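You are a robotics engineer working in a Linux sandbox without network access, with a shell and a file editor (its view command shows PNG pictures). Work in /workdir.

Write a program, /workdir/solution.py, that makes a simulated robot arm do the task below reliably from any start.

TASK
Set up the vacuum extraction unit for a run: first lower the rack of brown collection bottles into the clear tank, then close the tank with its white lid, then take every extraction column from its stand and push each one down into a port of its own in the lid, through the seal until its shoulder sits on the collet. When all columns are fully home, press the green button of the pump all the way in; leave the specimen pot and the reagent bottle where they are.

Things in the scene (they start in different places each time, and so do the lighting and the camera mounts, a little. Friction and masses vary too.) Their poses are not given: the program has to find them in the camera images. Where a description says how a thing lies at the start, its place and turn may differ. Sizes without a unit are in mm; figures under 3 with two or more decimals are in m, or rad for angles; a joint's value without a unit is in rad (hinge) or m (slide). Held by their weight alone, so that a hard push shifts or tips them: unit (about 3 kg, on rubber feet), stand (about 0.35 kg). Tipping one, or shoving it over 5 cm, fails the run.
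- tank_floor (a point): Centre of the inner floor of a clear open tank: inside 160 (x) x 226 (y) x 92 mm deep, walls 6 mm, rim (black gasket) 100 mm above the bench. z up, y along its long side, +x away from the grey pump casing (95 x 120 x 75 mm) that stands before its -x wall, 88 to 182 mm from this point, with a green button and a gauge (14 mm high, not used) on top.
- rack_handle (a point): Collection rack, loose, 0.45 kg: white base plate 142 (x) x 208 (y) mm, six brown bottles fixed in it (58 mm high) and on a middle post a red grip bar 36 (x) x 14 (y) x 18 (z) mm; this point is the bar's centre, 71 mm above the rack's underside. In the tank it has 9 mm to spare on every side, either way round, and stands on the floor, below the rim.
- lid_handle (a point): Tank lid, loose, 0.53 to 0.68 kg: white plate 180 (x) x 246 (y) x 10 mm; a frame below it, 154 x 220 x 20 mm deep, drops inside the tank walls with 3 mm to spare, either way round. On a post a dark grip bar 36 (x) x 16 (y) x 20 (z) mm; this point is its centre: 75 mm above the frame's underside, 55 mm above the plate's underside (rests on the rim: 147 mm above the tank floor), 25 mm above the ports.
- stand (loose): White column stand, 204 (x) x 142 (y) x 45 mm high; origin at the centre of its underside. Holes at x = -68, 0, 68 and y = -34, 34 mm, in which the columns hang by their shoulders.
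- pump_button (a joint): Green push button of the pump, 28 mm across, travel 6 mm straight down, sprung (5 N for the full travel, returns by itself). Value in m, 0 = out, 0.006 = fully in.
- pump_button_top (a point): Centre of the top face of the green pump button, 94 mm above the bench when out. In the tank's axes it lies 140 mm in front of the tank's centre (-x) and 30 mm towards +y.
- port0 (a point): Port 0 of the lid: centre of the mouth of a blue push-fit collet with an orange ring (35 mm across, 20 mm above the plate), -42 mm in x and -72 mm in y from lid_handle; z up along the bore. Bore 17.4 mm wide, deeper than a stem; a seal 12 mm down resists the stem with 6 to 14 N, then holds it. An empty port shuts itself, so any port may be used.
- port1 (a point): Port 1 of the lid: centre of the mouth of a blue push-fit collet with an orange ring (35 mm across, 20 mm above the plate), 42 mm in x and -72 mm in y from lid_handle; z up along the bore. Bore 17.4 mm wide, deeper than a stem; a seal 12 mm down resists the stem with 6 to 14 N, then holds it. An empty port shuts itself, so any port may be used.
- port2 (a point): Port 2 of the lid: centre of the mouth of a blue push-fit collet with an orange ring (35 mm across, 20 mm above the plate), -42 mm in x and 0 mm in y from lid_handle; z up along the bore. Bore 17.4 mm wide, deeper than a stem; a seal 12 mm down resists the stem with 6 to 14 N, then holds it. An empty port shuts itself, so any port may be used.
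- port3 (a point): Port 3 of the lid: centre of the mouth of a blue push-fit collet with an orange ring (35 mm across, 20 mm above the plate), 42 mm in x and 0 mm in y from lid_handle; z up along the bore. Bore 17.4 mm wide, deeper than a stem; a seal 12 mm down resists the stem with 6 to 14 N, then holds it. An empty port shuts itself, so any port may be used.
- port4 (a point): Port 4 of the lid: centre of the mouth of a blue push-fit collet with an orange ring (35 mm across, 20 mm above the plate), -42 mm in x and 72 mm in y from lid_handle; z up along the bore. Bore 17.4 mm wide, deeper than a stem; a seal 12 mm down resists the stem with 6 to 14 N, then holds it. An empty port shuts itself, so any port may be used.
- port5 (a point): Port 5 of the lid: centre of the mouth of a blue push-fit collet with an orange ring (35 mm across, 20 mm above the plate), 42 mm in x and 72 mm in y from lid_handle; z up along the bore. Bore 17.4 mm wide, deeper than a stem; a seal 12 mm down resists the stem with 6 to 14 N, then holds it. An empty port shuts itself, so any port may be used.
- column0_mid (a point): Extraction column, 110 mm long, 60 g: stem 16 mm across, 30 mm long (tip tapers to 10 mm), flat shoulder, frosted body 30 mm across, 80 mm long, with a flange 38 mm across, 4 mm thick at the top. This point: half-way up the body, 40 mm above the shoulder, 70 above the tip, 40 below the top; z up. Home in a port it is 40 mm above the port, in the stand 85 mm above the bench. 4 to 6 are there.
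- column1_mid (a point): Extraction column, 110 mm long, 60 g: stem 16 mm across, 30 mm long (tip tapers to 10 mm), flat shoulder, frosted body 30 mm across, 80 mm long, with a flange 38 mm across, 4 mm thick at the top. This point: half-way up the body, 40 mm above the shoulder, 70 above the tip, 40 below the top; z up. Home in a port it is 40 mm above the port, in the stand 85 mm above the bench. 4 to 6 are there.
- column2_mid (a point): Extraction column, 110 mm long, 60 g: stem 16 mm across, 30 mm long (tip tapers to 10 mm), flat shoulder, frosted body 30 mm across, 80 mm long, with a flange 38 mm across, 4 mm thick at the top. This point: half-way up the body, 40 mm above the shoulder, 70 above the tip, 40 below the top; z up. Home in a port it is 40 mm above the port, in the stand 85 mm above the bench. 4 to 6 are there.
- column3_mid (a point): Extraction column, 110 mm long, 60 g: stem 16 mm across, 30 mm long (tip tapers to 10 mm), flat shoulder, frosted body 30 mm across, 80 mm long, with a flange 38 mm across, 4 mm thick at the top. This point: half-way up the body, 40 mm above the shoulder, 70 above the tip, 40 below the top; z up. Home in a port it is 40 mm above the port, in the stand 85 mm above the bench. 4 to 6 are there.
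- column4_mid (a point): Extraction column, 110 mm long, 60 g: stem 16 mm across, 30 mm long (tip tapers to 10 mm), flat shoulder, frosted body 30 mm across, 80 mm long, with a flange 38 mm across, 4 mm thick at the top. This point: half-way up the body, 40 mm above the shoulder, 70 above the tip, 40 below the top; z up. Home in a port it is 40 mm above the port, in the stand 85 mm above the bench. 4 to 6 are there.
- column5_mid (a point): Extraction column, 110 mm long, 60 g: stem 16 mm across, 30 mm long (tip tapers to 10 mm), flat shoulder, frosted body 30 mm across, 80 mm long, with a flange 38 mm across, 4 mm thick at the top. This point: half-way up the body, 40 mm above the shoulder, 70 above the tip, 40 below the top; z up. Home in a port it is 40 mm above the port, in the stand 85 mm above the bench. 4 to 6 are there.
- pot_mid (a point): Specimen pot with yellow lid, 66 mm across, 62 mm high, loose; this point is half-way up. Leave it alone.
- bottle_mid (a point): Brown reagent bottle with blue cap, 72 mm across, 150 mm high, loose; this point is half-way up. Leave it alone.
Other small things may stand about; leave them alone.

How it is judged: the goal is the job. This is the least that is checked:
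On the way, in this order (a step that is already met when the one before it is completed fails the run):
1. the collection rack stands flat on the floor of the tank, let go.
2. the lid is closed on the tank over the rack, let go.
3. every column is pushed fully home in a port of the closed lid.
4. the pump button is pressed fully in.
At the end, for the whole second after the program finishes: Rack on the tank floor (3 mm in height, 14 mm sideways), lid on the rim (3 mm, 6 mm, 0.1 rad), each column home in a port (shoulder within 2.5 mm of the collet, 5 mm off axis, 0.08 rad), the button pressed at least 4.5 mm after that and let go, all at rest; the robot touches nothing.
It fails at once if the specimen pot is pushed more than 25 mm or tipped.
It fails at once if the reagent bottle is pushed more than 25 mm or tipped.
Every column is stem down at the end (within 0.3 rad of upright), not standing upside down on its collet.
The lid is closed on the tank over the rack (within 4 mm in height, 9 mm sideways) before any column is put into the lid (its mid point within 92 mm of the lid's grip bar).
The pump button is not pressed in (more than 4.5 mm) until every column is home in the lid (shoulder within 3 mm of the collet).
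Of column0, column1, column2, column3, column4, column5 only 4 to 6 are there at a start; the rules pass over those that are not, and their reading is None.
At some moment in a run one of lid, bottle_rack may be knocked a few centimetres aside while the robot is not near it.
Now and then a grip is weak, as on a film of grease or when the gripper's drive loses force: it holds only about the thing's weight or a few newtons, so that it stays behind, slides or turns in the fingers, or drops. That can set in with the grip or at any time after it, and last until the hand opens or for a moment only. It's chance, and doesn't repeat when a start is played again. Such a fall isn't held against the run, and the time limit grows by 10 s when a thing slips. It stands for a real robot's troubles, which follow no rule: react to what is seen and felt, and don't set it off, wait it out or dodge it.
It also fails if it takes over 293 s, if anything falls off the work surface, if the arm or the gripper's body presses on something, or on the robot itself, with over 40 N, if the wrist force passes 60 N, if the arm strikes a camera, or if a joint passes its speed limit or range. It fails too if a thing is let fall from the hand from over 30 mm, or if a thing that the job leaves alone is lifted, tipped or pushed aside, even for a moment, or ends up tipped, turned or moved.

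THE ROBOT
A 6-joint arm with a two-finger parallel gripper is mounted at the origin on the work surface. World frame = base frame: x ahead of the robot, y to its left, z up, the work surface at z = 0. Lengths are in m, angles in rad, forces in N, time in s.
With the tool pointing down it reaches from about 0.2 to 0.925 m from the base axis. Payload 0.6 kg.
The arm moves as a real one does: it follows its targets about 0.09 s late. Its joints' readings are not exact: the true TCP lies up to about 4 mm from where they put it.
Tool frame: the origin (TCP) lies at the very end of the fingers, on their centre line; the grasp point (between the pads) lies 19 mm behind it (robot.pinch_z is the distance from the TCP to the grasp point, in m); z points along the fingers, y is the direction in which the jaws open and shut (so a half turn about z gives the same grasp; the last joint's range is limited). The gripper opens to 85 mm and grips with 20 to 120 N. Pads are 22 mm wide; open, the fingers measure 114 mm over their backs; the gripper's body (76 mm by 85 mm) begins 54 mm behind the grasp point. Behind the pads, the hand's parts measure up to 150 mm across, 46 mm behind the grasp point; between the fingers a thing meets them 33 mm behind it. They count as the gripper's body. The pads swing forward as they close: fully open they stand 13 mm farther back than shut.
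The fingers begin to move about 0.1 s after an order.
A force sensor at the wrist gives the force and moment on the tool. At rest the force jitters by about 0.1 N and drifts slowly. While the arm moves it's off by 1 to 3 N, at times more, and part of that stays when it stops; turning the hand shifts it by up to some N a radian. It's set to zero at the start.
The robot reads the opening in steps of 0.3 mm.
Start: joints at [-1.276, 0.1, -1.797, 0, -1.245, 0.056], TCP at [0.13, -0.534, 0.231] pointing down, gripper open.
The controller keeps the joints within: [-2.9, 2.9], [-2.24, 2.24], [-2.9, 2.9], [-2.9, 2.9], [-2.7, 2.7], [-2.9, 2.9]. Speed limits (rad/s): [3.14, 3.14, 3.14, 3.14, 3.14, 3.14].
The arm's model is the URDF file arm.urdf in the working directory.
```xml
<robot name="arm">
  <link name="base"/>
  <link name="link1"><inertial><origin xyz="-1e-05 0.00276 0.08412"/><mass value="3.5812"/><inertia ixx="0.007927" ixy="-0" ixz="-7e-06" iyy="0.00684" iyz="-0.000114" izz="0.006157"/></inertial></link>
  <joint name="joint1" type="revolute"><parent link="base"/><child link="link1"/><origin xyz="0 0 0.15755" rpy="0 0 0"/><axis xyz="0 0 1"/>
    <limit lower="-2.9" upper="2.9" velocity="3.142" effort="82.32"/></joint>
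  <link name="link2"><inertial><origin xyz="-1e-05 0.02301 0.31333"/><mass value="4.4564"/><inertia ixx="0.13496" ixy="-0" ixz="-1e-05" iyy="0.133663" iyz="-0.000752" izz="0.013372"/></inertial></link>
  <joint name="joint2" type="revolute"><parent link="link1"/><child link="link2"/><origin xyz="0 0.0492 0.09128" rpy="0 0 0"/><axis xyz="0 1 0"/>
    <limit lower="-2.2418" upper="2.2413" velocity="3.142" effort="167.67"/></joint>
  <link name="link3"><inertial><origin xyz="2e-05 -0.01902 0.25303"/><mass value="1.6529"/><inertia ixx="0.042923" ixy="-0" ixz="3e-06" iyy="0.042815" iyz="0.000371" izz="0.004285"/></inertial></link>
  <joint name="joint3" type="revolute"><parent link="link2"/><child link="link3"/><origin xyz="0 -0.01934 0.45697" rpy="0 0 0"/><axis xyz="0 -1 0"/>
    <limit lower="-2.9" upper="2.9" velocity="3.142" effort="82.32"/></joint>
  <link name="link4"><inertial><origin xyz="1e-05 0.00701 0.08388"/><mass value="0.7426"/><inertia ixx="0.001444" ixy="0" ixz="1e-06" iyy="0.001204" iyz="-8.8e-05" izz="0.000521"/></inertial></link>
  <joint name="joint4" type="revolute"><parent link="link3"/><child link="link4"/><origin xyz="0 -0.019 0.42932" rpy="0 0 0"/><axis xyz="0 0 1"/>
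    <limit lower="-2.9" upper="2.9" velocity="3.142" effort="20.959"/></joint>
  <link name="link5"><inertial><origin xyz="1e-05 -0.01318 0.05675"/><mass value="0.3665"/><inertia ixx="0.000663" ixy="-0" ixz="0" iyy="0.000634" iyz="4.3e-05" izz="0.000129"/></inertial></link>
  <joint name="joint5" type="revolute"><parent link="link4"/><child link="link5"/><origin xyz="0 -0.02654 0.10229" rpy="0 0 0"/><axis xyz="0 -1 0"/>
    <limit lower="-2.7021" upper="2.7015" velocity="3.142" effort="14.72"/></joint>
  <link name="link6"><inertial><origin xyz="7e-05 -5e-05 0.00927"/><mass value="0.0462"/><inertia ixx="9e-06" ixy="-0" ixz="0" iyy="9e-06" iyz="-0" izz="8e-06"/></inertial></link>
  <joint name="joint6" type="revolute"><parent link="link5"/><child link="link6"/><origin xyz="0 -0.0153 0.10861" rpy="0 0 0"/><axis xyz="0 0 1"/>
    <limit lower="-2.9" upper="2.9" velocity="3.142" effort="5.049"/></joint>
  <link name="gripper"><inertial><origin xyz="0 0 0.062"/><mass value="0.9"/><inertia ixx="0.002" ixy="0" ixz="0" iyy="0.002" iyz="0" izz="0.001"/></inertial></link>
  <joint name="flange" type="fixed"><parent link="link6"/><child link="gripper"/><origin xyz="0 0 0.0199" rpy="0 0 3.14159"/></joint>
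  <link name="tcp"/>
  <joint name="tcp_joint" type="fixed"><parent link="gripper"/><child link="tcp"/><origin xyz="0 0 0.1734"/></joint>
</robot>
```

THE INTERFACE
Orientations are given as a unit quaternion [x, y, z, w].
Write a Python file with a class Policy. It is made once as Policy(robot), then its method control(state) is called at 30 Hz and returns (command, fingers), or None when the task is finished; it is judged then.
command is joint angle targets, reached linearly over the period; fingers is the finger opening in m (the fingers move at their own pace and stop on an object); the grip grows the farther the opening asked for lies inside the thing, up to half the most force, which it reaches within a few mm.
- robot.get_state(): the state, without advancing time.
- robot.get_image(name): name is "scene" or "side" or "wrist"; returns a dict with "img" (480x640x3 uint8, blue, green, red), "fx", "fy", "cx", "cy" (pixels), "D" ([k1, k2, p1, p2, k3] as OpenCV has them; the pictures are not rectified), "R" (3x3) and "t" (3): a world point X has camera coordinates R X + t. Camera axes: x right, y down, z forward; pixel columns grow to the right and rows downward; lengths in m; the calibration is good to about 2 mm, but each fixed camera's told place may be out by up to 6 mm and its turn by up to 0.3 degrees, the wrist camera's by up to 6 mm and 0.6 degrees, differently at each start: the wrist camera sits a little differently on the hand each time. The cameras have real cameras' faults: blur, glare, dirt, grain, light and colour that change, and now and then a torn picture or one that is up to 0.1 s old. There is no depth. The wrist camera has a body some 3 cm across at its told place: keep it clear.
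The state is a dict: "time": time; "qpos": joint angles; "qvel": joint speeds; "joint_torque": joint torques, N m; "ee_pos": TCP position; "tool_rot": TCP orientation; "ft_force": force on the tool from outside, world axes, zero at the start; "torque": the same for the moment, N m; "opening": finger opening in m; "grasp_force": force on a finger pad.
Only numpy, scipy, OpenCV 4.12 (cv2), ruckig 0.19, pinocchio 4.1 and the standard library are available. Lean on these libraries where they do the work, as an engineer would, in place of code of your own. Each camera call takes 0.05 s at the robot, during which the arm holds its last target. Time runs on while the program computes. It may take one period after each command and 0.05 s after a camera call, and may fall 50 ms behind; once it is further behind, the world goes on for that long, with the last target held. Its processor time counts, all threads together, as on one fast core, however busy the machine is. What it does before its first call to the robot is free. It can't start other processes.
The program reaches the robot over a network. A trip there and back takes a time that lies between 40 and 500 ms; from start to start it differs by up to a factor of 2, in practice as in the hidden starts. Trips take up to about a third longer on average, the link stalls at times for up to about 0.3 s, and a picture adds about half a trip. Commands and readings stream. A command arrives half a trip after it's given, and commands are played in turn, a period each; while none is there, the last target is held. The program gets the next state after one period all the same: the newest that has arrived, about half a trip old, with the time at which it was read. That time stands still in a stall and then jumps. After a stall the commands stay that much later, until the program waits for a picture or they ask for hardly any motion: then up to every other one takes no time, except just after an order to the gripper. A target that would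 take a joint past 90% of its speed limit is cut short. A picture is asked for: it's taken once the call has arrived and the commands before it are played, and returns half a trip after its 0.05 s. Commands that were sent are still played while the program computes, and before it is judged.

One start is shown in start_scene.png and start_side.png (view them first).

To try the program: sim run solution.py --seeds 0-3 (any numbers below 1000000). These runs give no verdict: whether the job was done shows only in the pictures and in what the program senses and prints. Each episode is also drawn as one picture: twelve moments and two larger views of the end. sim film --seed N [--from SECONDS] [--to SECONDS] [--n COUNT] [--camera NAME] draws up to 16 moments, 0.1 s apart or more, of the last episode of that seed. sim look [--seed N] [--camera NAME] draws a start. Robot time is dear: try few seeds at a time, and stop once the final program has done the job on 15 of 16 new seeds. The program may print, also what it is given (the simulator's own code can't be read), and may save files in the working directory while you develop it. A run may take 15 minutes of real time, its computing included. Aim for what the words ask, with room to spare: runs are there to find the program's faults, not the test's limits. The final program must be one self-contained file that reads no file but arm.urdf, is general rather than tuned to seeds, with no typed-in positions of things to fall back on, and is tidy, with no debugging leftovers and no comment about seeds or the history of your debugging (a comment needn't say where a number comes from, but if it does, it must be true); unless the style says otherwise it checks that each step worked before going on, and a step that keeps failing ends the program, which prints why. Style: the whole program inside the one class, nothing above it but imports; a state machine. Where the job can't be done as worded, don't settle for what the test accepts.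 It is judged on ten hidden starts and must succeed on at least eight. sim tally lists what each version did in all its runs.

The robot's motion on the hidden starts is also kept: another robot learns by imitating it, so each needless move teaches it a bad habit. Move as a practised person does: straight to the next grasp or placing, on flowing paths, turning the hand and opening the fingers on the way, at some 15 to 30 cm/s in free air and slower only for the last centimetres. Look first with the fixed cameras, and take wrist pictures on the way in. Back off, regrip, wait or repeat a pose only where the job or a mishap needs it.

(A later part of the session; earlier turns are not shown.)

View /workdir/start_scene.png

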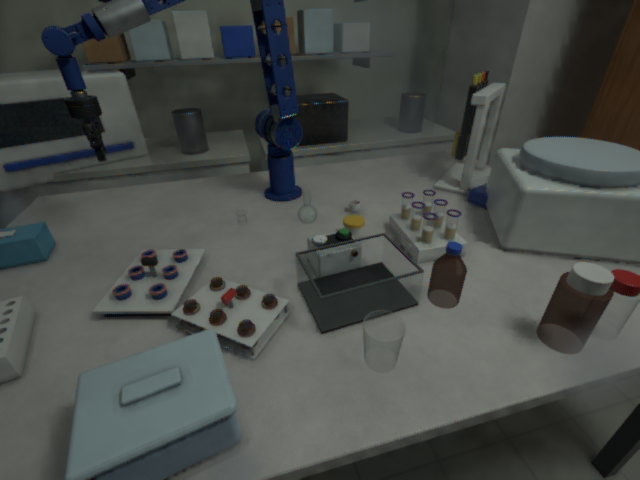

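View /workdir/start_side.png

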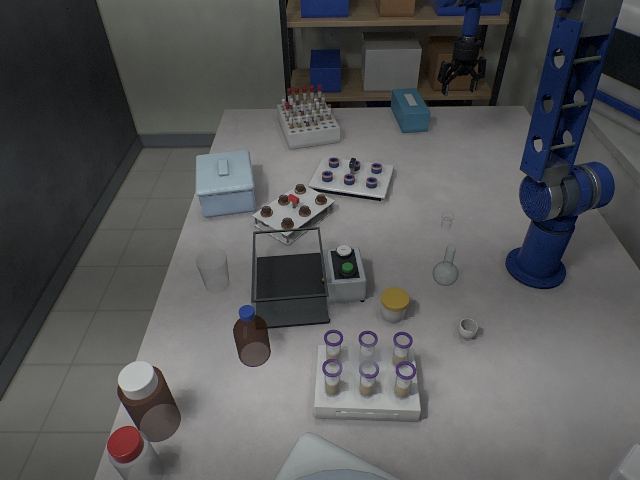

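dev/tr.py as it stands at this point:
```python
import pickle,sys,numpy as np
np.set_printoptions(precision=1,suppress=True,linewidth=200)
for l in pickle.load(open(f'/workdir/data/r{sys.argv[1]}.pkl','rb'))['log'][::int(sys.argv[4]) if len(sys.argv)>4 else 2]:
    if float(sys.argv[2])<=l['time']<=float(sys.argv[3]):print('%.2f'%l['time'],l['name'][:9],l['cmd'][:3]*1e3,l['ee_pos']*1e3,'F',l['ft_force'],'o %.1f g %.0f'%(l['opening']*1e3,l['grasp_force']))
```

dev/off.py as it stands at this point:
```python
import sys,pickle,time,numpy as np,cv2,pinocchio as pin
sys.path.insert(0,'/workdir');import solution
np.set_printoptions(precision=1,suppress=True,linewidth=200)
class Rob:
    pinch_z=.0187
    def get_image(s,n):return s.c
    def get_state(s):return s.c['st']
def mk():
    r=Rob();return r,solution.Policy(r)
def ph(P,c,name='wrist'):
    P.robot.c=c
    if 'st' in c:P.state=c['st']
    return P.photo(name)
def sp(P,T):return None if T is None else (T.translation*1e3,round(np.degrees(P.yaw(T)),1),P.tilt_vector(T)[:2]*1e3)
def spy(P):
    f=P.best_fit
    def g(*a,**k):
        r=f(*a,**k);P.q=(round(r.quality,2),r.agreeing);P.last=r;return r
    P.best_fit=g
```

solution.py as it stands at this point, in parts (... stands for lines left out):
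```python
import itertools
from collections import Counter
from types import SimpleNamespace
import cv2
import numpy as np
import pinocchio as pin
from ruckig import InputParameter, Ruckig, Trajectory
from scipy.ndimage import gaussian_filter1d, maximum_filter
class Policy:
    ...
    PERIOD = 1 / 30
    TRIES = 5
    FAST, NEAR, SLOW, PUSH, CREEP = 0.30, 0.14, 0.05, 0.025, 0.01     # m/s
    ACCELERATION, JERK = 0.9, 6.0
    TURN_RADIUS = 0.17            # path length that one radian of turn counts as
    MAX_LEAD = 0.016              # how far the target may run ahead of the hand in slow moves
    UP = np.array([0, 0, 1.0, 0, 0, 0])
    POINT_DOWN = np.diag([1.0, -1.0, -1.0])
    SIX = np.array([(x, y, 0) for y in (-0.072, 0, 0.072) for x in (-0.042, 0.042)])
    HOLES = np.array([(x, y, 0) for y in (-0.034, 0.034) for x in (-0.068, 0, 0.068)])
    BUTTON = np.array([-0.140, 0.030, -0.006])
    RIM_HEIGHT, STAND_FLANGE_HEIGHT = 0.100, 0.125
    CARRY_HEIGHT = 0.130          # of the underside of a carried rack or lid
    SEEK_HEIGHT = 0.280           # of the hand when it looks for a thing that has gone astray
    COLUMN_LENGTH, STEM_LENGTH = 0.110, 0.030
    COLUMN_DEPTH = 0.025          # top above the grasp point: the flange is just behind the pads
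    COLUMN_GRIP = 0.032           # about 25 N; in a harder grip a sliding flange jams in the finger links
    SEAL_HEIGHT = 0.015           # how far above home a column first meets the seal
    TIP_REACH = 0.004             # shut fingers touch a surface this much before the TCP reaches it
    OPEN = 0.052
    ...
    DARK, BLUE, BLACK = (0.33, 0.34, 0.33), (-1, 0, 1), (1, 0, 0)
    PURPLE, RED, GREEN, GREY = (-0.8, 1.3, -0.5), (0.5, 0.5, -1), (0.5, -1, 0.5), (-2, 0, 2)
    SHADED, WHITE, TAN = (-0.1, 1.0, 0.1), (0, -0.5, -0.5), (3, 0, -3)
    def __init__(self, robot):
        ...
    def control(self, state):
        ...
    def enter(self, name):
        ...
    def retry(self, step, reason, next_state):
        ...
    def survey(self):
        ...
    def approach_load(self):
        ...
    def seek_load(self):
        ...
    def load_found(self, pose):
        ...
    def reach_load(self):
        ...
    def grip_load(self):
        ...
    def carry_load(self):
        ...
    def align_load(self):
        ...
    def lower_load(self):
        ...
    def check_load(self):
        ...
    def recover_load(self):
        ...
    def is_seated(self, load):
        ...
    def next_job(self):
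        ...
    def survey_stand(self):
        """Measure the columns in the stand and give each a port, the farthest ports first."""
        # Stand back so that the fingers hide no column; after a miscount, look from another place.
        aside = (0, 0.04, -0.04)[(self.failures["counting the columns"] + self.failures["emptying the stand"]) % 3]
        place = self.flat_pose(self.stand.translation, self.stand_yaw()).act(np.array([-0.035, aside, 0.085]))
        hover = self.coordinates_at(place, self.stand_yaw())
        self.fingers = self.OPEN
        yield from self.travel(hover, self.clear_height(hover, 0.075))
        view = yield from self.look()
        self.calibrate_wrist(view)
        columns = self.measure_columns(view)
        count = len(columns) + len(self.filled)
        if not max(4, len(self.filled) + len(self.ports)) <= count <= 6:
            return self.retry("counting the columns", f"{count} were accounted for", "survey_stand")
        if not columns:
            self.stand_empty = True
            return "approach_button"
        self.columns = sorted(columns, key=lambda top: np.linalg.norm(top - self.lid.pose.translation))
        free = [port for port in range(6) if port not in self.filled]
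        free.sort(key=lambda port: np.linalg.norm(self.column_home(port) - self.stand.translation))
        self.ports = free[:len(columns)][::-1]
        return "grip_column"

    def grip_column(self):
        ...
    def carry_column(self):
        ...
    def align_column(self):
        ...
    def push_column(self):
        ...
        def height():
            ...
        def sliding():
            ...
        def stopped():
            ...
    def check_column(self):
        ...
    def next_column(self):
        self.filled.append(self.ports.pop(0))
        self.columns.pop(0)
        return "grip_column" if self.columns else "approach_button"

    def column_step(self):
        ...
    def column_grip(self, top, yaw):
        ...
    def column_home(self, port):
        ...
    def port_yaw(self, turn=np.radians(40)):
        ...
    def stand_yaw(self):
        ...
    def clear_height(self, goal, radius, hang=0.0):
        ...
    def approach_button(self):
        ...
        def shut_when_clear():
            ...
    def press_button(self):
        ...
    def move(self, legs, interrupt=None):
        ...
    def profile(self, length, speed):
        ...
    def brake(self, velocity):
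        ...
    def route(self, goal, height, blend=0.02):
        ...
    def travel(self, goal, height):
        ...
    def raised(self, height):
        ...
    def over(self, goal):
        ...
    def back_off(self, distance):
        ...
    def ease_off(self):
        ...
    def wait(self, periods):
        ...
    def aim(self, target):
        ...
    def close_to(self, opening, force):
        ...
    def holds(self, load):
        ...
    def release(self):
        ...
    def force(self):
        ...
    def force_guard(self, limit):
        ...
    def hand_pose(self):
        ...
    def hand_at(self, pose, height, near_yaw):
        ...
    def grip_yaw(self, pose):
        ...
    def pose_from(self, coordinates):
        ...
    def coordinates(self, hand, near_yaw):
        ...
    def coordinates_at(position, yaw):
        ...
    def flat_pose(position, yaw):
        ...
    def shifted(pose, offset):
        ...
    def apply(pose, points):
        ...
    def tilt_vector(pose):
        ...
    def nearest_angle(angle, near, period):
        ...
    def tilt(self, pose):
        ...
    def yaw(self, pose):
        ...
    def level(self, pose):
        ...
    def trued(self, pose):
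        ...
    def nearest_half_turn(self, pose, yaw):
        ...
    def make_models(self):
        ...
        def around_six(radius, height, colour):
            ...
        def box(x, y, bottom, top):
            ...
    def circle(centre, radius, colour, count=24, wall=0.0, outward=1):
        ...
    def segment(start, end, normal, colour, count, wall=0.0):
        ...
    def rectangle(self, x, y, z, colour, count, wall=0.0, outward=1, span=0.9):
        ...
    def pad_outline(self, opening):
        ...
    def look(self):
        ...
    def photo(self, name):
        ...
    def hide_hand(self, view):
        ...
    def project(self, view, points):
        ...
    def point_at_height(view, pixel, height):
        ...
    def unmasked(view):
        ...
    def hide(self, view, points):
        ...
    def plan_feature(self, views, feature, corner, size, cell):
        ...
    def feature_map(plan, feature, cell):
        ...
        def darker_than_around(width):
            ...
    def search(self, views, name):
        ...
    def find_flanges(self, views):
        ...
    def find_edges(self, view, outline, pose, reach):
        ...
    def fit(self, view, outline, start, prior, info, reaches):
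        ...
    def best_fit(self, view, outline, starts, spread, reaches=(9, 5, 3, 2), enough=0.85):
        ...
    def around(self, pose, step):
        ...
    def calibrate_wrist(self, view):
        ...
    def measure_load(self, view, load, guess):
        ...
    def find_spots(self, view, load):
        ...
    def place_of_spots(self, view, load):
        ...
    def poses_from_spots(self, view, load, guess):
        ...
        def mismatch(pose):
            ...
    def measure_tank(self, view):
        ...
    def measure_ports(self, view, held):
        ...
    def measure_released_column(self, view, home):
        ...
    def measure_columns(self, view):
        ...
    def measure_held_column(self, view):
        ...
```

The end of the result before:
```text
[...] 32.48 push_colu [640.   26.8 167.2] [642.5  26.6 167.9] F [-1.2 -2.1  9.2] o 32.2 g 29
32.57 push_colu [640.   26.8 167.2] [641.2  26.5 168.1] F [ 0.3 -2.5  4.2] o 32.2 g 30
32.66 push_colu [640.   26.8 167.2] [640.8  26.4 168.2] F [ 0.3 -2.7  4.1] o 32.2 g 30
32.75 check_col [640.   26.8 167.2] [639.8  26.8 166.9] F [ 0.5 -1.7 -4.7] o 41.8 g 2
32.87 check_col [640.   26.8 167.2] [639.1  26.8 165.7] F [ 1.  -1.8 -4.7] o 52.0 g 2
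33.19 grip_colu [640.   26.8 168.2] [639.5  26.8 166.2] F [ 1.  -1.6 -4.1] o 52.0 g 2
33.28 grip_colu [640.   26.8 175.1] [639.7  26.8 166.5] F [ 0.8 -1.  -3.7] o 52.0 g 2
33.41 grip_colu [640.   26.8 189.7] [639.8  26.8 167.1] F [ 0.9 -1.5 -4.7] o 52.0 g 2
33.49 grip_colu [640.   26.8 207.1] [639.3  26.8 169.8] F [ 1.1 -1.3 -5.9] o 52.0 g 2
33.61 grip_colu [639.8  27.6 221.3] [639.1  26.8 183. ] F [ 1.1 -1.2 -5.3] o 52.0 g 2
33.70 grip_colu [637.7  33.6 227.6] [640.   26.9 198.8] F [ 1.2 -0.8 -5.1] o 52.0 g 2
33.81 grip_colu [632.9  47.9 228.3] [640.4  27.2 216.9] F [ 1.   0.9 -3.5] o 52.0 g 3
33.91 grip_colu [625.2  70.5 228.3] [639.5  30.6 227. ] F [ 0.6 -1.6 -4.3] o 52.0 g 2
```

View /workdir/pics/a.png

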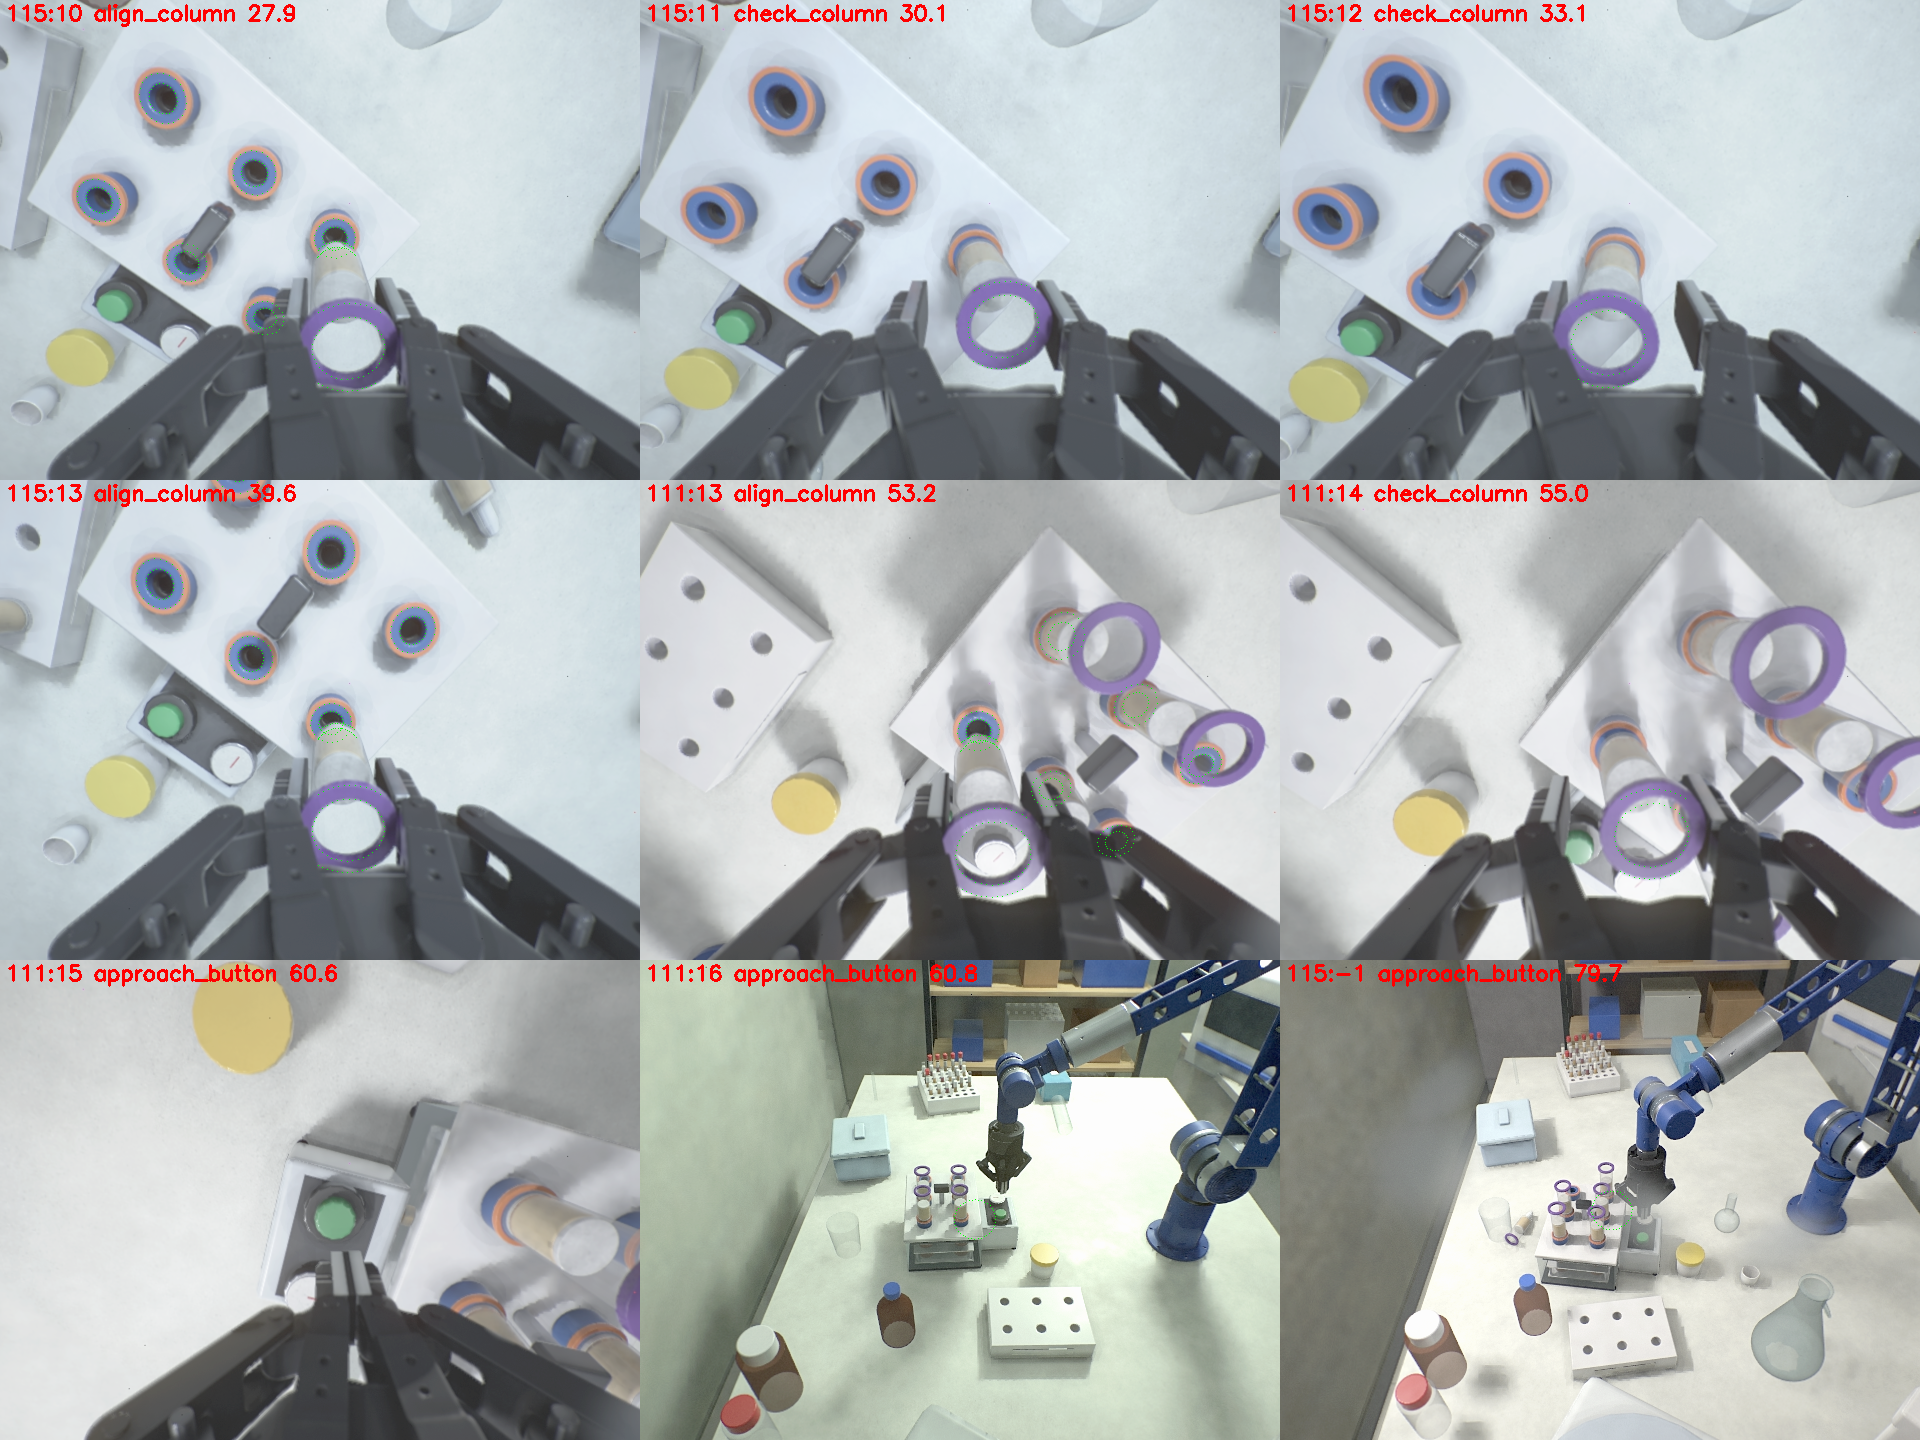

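```bash
cd /workdir && python3 dev/tr.py 115 32.6 37 3 | cut -c1-110; sim film --seed 115 --from 30.6 --to 35.1 --n 16 --camera wrist
```

```text
32.66 push_colu [640.   26.8 167.2] [640.8  26.4 168.2] F [ 0.3 -2.7  4.1] o 32.2 g 30
32.75 check_col [640.   26.8 167.2] [639.8  26.8 166.9] F [ 0.5 -1.7 -4.7] o 41.8 g 2
32.87 check_col [640.   26.8 167.2] [639.1  26.8 165.7] F [ 1.  -1.8 -4.7] o 52.0 g 2
33.19 grip_colu [640.   26.8 168.2] [639.5  26.8 166.2] F [ 1.  -1.6 -4.1] o 52.0 g 2
33.28 grip_colu [640.   26.8 175.1] [639.7  26.8 166.5] F [ 0.8 -1.  -3.7] o 52.0 g 2
33.41 grip_colu [640.   26.8 189.7] [639.8  26.8 167.1] F [ 0.9 -1.5 -4.7] o 52.0 g 2
33.49 grip_colu [640.   26.8 207.1] [639.3  26.8 169.8] F [ 1.1 -1.3 -5.9] o 52.0 g 2
33.61 grip_colu [639.8  27.6 221.3] [639.1  26.8 183. ] F [ 1.1 -1.2 -5.3] o 52.0 g 2
33.70 grip_colu [637.7  33.6 227.6] [640.   26.9 198.8] F [ 1.2 -0.8 -5.1] o 52.0 g 2
33.81 grip_colu [632.9  47.9 228.3] [640.4  27.2 216.9] F [ 1.   0.9 -3.5] o 52.0 g 3
33.91 grip_colu [625.2  70.5 228.3] [639.5  30.6 227. ] F [ 0.6 -1.6 -4.3] o 52.0 g 2
34.01 grip_colu [615.8  98.2 228.3] [636.2  40.9 229.6] F [ 0.8 -1.6 -3.7] o 52.0 g 2
34.09 grip_colu [606.2 126.6 228.3] [630.4  56.  228.9] F [ 1.5 -2.  -4.6] o 52.0 g 2
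34.20 grip_colu [596.6 155.  228.3] [621.4  83.8 229.7] F [-0.2 -0.7 -0.1] o 52.0 g 0
34.31 grip_colu [586.9 183.4 228.3] [611.1 115.  230.3] F [-0.1 -0.  -1.1] o 52.0 g 0
34.41 grip_colu [577.3 211.8 228.3] [601.2 143.8 230.3] F [ 1.2 -0.2 -0.9] o 52.0 g 0
34.51 grip_colu [567.7 240.2 228.3] [591.5 172.4 230.3] F [ 0.4 -1.5 -0.5] o 52.0 g 0
34.61 grip_colu [558.  268.6 228.3] [581.8 200.9 230.4] F [ 0.3 -0.2 -0.1] o 52.0 g 0
34.71 grip_colu [549.1 295.  228.3] [571.7 229.1 230.4] F [-0.5 -1.4  1.3] o 52.0 g 0
34.81 grip_colu [542.5 314.4 228.3] [562.  257.5 230.7] F [0.8 0.2 0. ] o 52.0 g 0
34.91 grip_colu [538.8 325.4 226.6] [552.5 285.1 230.7] F [0.8 1.1 0.1] o 52.0 g 0
35.01 grip_colu [537.7 328.6 218.1] [544.6 308.2 230.7] F [ 0.1  0.9 -0.6] o 52.0 g 0
35.10 grip_colu [537.6 328.8 201.1] [539.8 322.1 230. ] F [-0.2 -0.4  0.3] o 52.0 g 0
35.20 grip_colu [537.6 328.8 180. ] [538.  329.1 225.3] F [-0.2  0.3  0.5] o 52.0 g 0
35.30 grip_colu [537.6 328.8 160.8] [538.3 330.2 212.3] F [0.1 0.4 1.6] o 52.0 g 0
35.41 grip_colu [537.6 328.8 148.8] [537.8 329.5 190. ] F [0.5 0.  1. ] o 52.0 g 0
35.51 grip_colu [537.6 328.8 141.3] [537.4 328.9 168.7] F [ 1.4  0.2 -0.2] o 52.0 g 0
35.61 grip_colu [537.6 328.8 130.2] [537.  328.4 152.5] F [ 0.7  0.2 -1.2] o 52.0 g 0
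35.71 grip_colu [537.6 328.8 116.3] [537.2 328.5 143.8] F [ 0.3 -0.   0.1] o 52.0 g 0
35.81 grip_colu [537.6 328.8 102.3] [538.2 329.2 136. ] F [ 0.5 -0.2 -0. ] o 52.0 g 0
35.91 grip_colu [537.6 328.8  89.4] [538.2 329.2 123.2] F [ 0.2 -0.   0.1] o 52.0 g 0
36.01 grip_colu [537.6 328.8  82.5] [537.7 328.9 108.3] F [ 0.4 -0.2  0.7] o 52.0 g 0
36.11 grip_colu [537.6 328.8  81.4] [537.5 328.6  94.2] F [ 1.3 -0.7  0.4] o 52.0 g 0
36.21 grip_colu [537.6 328.8  81.4] [537.1 328.4  83.9] F [ 0.7 -0.7 -1. ] o 52.0 g 0
36.30 grip_colu [537.6 328.8  81.4] [537.1 328.4  80.7] F [ 0.7  0.  -0.4] o 52.0 g 0
36.41 grip_colu [537.6 328.8  81.4] [537.4 328.5  80.7] F [0.5 0.1 0.3] o 51.3 g 0
36.49 grip_colu [537.6 328.8  81.4] [537.4 328.5  80.7] F [0.6 0.1 0.2] o 40.1 g 0
36.52 grip_colu [537.6 328.8  81.4] [537.4 328.5  80.8] F [ 0.8 -0.4  0.5] o 34.9 g 0
36.71 carry_col [537.6 328.8  81.4] [537.5 328.6  81.1] F [ 0.4 -0.1 -0.6] o 32.6 g 25
36.81 carry_col [537.6 328.8  83.8] [537.5 328.6  81.1] F [ 0.5 -0.1 -0.6] o 32.6 g 25
36.91 carry_col [537.6 328.8  93.5] [537.5 328.6  81.2] F [ 0.5 -0.1 -0.5] o 32.6 g 25
picture: /workdir/pics/part_2_115.png
```

View /workdir/pics/part_2_115.png

```bash
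cd /workdir && cat > dev/t9.py <<'E'
import pickle,glob,numpy as np
np.set_printoptions(precision=1,suppress=True,linewidth=200)
# after every column release: pad force and vertical force while fingers are fully open and hand rises
for f in sorted(glob.glob('data/r[0-9]*.pkl')):
    L=pickle.load(open(f,'rb'))['log'];o=[]
    for i in range(1,len(L)):
        if L[i]['name']=='push_column' and L[i]['fing']>.05 and L[i-1]['fing']<.05:
            seg=[l for l in L[i:i+40] if l['opening']>.0505 and l['fing']>.05][:14]
            if seg:o.append('%.1f/%.1f'%(max(l['grasp_force'] for l in seg),min(l['ft_force'][2] for l in seg)))
    if o:print(f[5:-4],*o)
E
python3 dev/t9.py; python3 dev/tr.py 112 27 31.5 2 | tail -32
```

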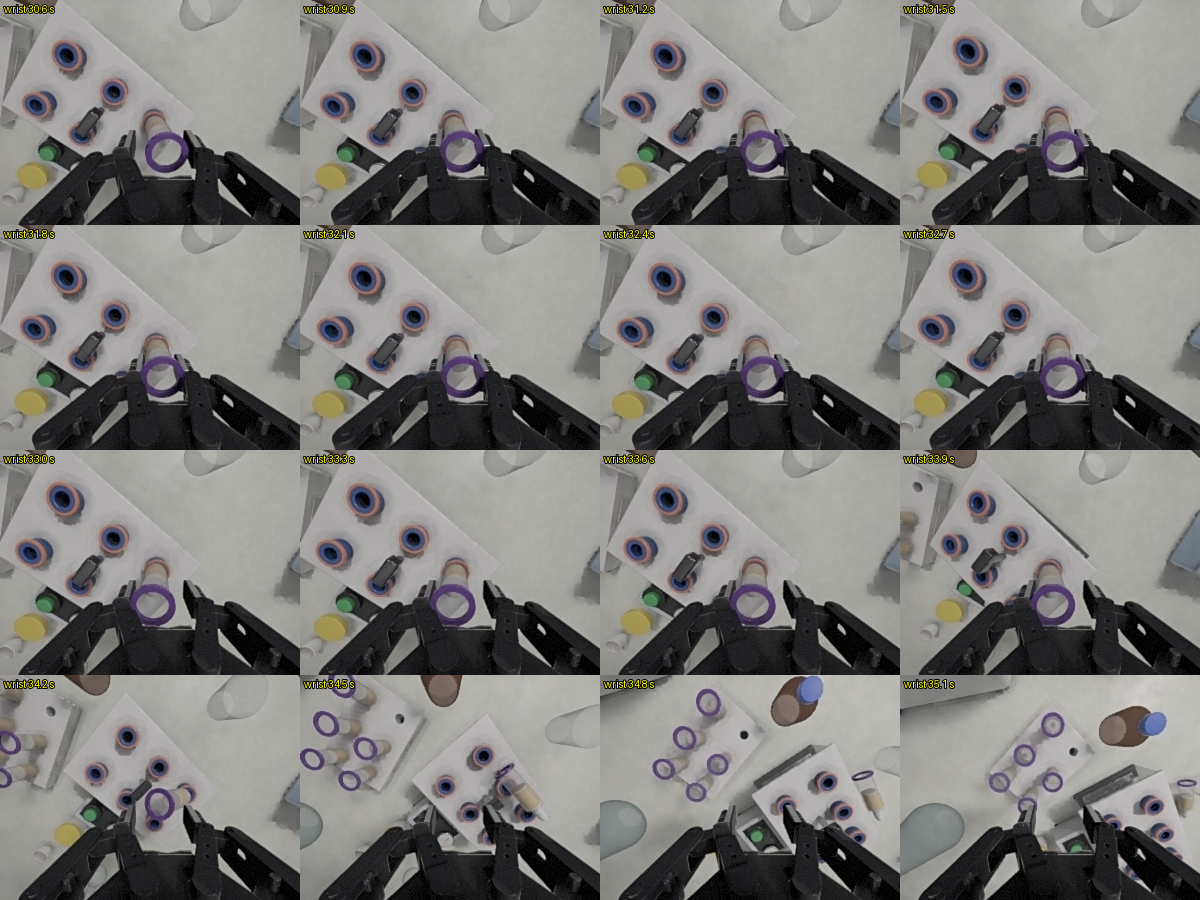

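```text
r0 0.0/-1.7 0.0/-1.1 0.0/-1.2 0.0/-0.8 0.0/-1.4 0.0/-1.3
r1 0.0/-0.8 0.0/-0.5 0.0/-0.7 0.0/-0.8 0.0/-0.7
r100 0.0/-1.6 0.0/-0.7 0.0/-0.7 0.0/-0.9
r101 0.0/-1.2 0.0/-1.7 0.0/-1.3 0.0/-0.3 0.0/-1.1
r102 0.0/-1.8 0.0/-0.9 0.0/-1.5 0.0/-1.6 0.0/-1.6
r103 0.0/-1.3 0.0/-1.8 0.0/-1.7 0.0/-2.0
r104 0.0/-1.7 0.0/-2.0 0.0/-1.2 0.0/-1.4 0.0/-1.3
r105 0.0/-1.9 0.0/-1.7 0.0/-1.1 0.0/-1.3 0.0/-1.7
r107 0.0/-1.0 0.0/-1.3 0.0/-1.4 0.0/-1.0
r11 0.0/-1.2 0.0/-1.1 0.0/-0.8 0.0/-0.7 0.0/-1.7 0.0/-1.3
r110 0.0/-1.5 0.0/-1.4 0.0/-1.8 0.0/-1.0
r111 0.0/-0.6 0.0/-1.0 0.0/-0.5 0.0/-0.4 0.0/-1.2
r112 0.0/-0.6 0.0/-1.1 0.0/-0.9 0.0/-0.8 0.0/-1.2 0.0/-1.7
r113 0.0/-1.5 0.0/-1.4 0.0/-1.9 0.0/-1.5 0.0/-1.0
r114 0.0/-1.5 0.0/-2.2 0.0/-1.9 0.0/-2.0 0.0/-1.5
r115 0.1/-0.8 2.4/-5.9 0.0/-0.7 0.0/-1.1 0.0/-1.0 0.0/-1.7 0.0/-1.0
r12 0.0/-1.3 0.0/-1.4 0.0/-1.3 0.0/-0.2 0.0/-0.8 0.0/-1.0
r13 0.0/-1.5 0.0/-0.4 0.0/-0.9 0.0/-0.7 0.0/-1.4 0.0/-1.0 0.0/-1.7
r14 0.0/-1.5 0.0/-2.2 0.0/-1.7 0.0/-0.8 0.0/-1.5
r15 0.0/-0.8 0.0/-1.0 0.0/-1.3 0.0/-1.5 0.0/-1.1
r16 0.0/-0.6 0.0/-0.8 0.0/-1.2 0.0/-1.1 0.0/-1.6
r17 0.0/-1.3
r18 0.0/-1.8 0.0/-1.3 0.0/-1.5 0.0/-1.3 0.0/-1.2
r19 0.0/-2.3 0.0/-1.3 0.0/-1.3 0.0/-1.4 0.0/-1.3
r2 0.0/-1.1 0.0/-1.5 0.0/-1.6 0.0/-1.5 0.0/-1.3
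r5 0.0/-0.7 0.0/-1.6 0.0/-2.0 0.0/-1.1 0.0/-1.4 0.0/-1.6
r6 0.0/-0.7 0.0/-0.7 0.0/-1.4 0.0/-1.2 0.0/-1.9 0.0/-1.6
r7 0.0/-1.1 0.0/-1.0 0.0/-1.2 0.0/-1.6 0.0/-1.4
r8 0.0/-1.2 0.0/-1.7 0.0/-1.1 0.0/-0.7
29.42 push_colu [614.1  15.6 165.7] [614.9  15.7 166.4] F [-1.2 -0.8  8.8] o 32.6 g 26
29.42 push_colu [614.1  15.6 165.7] [614.9  15.7 166.4] F [-1.2 -0.8  8.8] o 32.6 g 26
29.42 push_colu [614.1  15.6 165.7] [614.9  15.7 166.4] F [-1.2 -0.8  8.8] o 32.6 g 26
29.42 push_colu [614.1  15.6 165.7] [614.9  15.7 166.4] F [-1.2 -0.8  8.8] o 32.6 g 26
29.68 grip_colu [614.1  15.6 165.8] [613.5  15.7 164.6] F [0.1 0.  0.1] o 52.0 g 0
29.75 grip_colu [614.1  15.6 166.7] [613.5  15.7 164.5] F [0.1 0.1 0.1] o 52.0 g 0
29.81 grip_colu [614.1  15.6 170.3] [613.5  15.7 164.5] F [ 0.2 -0.  -0. ] o 52.0 g 0
29.88 grip_colu [614.1  15.6 177.8] [613.4  15.7 164.5] F [ 0.  -0.  -0.1] o 52.0 g 0
29.95 grip_colu [614.1  15.6 188.3] [613.4  15.7 164.5] F [ 0.1  0.  -0. ] o 52.0 g 0
30.01 grip_colu [614.1  15.6 200.1] [613.4  15.8 164.5] F [0.1 0.  0. ] o 52.0 g 0
30.08 grip_colu [614.1  15.6 211.5] [613.2  15.7 164.5] F [ 0.4 -0.  -0.1] o 52.0 g 0
30.15 grip_colu [613.8  16.1 220.6] [612.7  15.7 165. ] F [ 0.3  0.3 -1.1] o 52.0 g 0
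30.22 grip_colu [612.2  18.4 225.9] [612.3  15.7 168.6] F [-0.6 -0.3 -1.2] o 52.0 g 0
30.27 grip_colu [608.4  23.7 227.9] [612.5  15.7 175.4] F [-0.3 -0.  -1.4] o 52.0 g 0
30.35 grip_colu [602.4  32.3 228.2] [613.2  15.8 188.1] F [-0.9 -1.  -0.3] o 52.0 g 0
30.42 grip_colu [594.   44.2 228.2] [613.9  15.8 200.9] F [-0.  -0.2 -0.5] o 52.0 g 0
30.48 grip_colu [583.6  58.8 228.2] [614.3  15.9 212.8] F [-0.4  0.1  0.4] o 52.0 g 0
30.54 grip_colu [572.3  74.9 228.2] [614.3  16.1 221. ] F [ 0.5 -0.5  1.1] o 52.0 g 0
30.62 grip_colu [560.7  91.3 228.2] [612.5  18.6 227.1] F [ 1.  -0.8  0.4] o 52.0 g 0
30.68 grip_colu [549.2 107.6 228.2] [608.8  24.2 229. ] F [ 0.4 -0.8 -0.2] o 52.0 g 0
30.75 grip_colu [537.7 123.9 228.2] [601.7  33.1 228.6] F [ 0.7 -0.3  0.5] o 52.0 g 0
30.82 grip_colu [526.1 140.3 228.2] [592.6  45.3 227.8] F [-0.9 -0.2 -0.6] o 52.0 g 0
30.88 grip_colu [514.6 156.6 228.2] [581.9  60.2 227.6] F [ 0.1 -1.1 -0.3] o 52.0 g 0
30.95 grip_colu [503.  173.  228.2] [570.5  76.3 227.6] F [-0.5 -0.  -0.4] o 52.0 g 0
31.01 grip_colu [491.5 189.3 228.2] [560.3  90.8 227.8] F [ 1.4 -0.1 -1. ] o 52.0 g 0
31.08 grip_colu [480.  205.6 228.2] [547.3 109.4 228. ] F [-0.3 -0.8  1.8] o 52.0 g 0
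31.15 grip_colu [468.4 222.  228.2] [535.7 125.8 228. ] F [ 0.7 -0.6  0.5] o 52.0 g 0
31.22 grip_colu [457.  238.1 228.2] [524.2 142.2 228.1] F [-0.6 -0.6 -0.7] o 52.0 g 0
31.28 grip_colu [446.5 253.  228.2] [512.6 158.5 228.1] F [-0.9 -1.1 -0.1] o 52.0 g 0
31.35 grip_colu [437.9 265.2 228.2] [501.  174.8 228.1] F [-1.6  0.2 -1. ] o 52.0 g 0
31.42 grip_colu [431.6 274.1 228. ] [489.5 191.1 228.1] F [-1.1 -0.9 -1.7] o 52.0 g 0
31.48 grip_colu [427.6 279.8 226.5] [478.  207.5 228.1] F [-0.4 -0.1 -1. ] o 52.0 g 0
```

```bash
cd /workdir && sed -n 780,812p solution.py; cat > dev/t10.py <<'E'
from off import *
import glob,re
for f in sorted(glob.glob('data/r[0-9]*.pkl')):
    D=pickle.load(open(f,'rb'));d=D['pics'];s=[c for c in d if c['tag']=='approach_button' and c['name']=='side']
    if not s:continue
    m=[re.search(r' lid q.*?\[(.*?)\] yaw (\S+)',e) for e in D['ev']];m=[x for x in m if x][-1]
    r,P=mk();P.lid.pose=P.flat_pose(np.array(m[1].split(),float)/1e3,np.radians(float(m[2])))
    v=ph(P,s[-1],'side');c=P.lid.pose.translation+[0,0,.055];cell,cells=.002,150;corner=c-[.15,.15,0]
    sc=P.plan_feature([v],'ring',corner,(cells,cells),cell);from scipy.ndimage import maximum_filter
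    mx=maximum_filter(sc,15);H=np.array([P.column_home(k) for k in range(6)]);ij=np.int32((H-corner)[:,:2]/cell)
    n=sum('> carry_column' in e for e in D['ev'])
    print(f[5:-4],n,' '.join('%.2f'%mx[j,i] for i,j in ij))
E
python3 dev/t10.py
```

```text
    def unmasked(view):
        return SimpleNamespace(**{**vars(view), "hidden": np.zeros_like(view.hidden)})

    def hide(self, view, points):
        """Mark what lies behind the hull of these world points as not to be seen."""
        cv2.fillConvexPoly(view.hidden, cv2.convexHull(np.int32(self.project(view, points))), 1)

    # ------------------------------------------------------------------ rough search in plan views

    def plan_feature(self, views, feature, corner, size, cell):
        """How strongly a feature shows on a level plane, as a grid of (columns, rows) = size cells."""
        total = 0
        for view in views:
            rotation = view.camera.rotation
            to_image = view.matrix @ np.c_[rotation[:, :2] * cell, view.camera.act(np.array(corner, float))]
            plan = cv2.warpPerspective(view.image, to_image, size, flags=cv2.INTER_LINEAR | cv2.WARP_INVERSE_MAP,
                                       borderValue=(1, 1, 1))
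            total = total + self.feature_map(plan, feature, cell)
        return total / len(views)

    @staticmethod
    def feature_map(plan, feature, cell):
        blue, green, red = cv2.split(plan)
        grey = (blue + green + red) / 3
        scale = grey + 0.15

        def darker_than_around(width):
            around = cv2.morphologyEx(grey, cv2.MORPH_CLOSE, np.ones((int(width / cell) | 1,) * 2, np.uint8))
            return np.clip(2.2 * (around - grey) / (around + 0.1), 0, 1)

        if feature == "ring":
            purple = np.clip(((red + blue) / 2 - green - np.maximum(red - blue, 0)) / scale / 0.25, 0, 1)
            steps = np.arange(-int(0.028 / cell), int(0.028 / cell) + 1) * cell
r0 6 0.60 0.57 0.62 0.60 0.62 0.59
r1 5 0.57 0.00 0.58 0.58 0.61 0.62
r100 4 0.00 0.00 0.56 0.57 0.63 0.60
r101 4 0.00 0.00 0.51 0.55 0.54 0.59
r102 5 0.33 0.00 0.34 0.29 0.37 0.28
r103 4 0.00 0.00 0.56 0.59 0.60 0.60
r104 5 0.50 0.00 0.53 0.55 0.57 0.60
r105 5 0.55 0.00 0.57 0.49 0.55 0.50
r107 4 0.00 0.00 0.57 0.57 0.53 0.56
r11 6 0.55 0.57 0.57 0.60 0.49 0.59
r110 4 0.00 0.00 0.37 0.33 0.38 0.31
r111 4 0.00 0.00 0.46 0.48 0.50 0.55
r112 6 0.59 0.60 0.62 0.61 0.63 0.65
r113 5 0.59 0.00 0.61 0.56 0.60 0.56
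r114 5 0.62 0.00 0.65 0.60 0.66 0.64
r115 6 0.60 0.00 0.57 0.54 0.60 0.63
r12 6 0.32 0.25 0.30 0.27 0.30 0.31
r13 5 0.59 0.00 0.62 0.59 0.61 0.61
r14 4 0.00 0.00 0.54 0.52 0.59 0.55
r15 5 0.25 0.00 0.13 0.23 0.11 0.41
r16 5 0.42 0.00 0.45 0.46 0.36 0.48
r18 5 0.50 0.00 0.47 0.40 0.49 0.50
r19 5 0.44 0.00 0.44 0.44 0.39 0.46
r2 5 0.62 0.00 0.66 0.58 0.64 0.64
r5 6 0.61 0.62 0.63 0.64 0.62 0.65
r6 6 0.59 0.60 0.60 0.60 0.62 0.60
r7 5 0.59 0.00 0.60 0.53 0.61 0.57
r8 4 0.00 0.00 0.51 0.53 0.52 0.58
```

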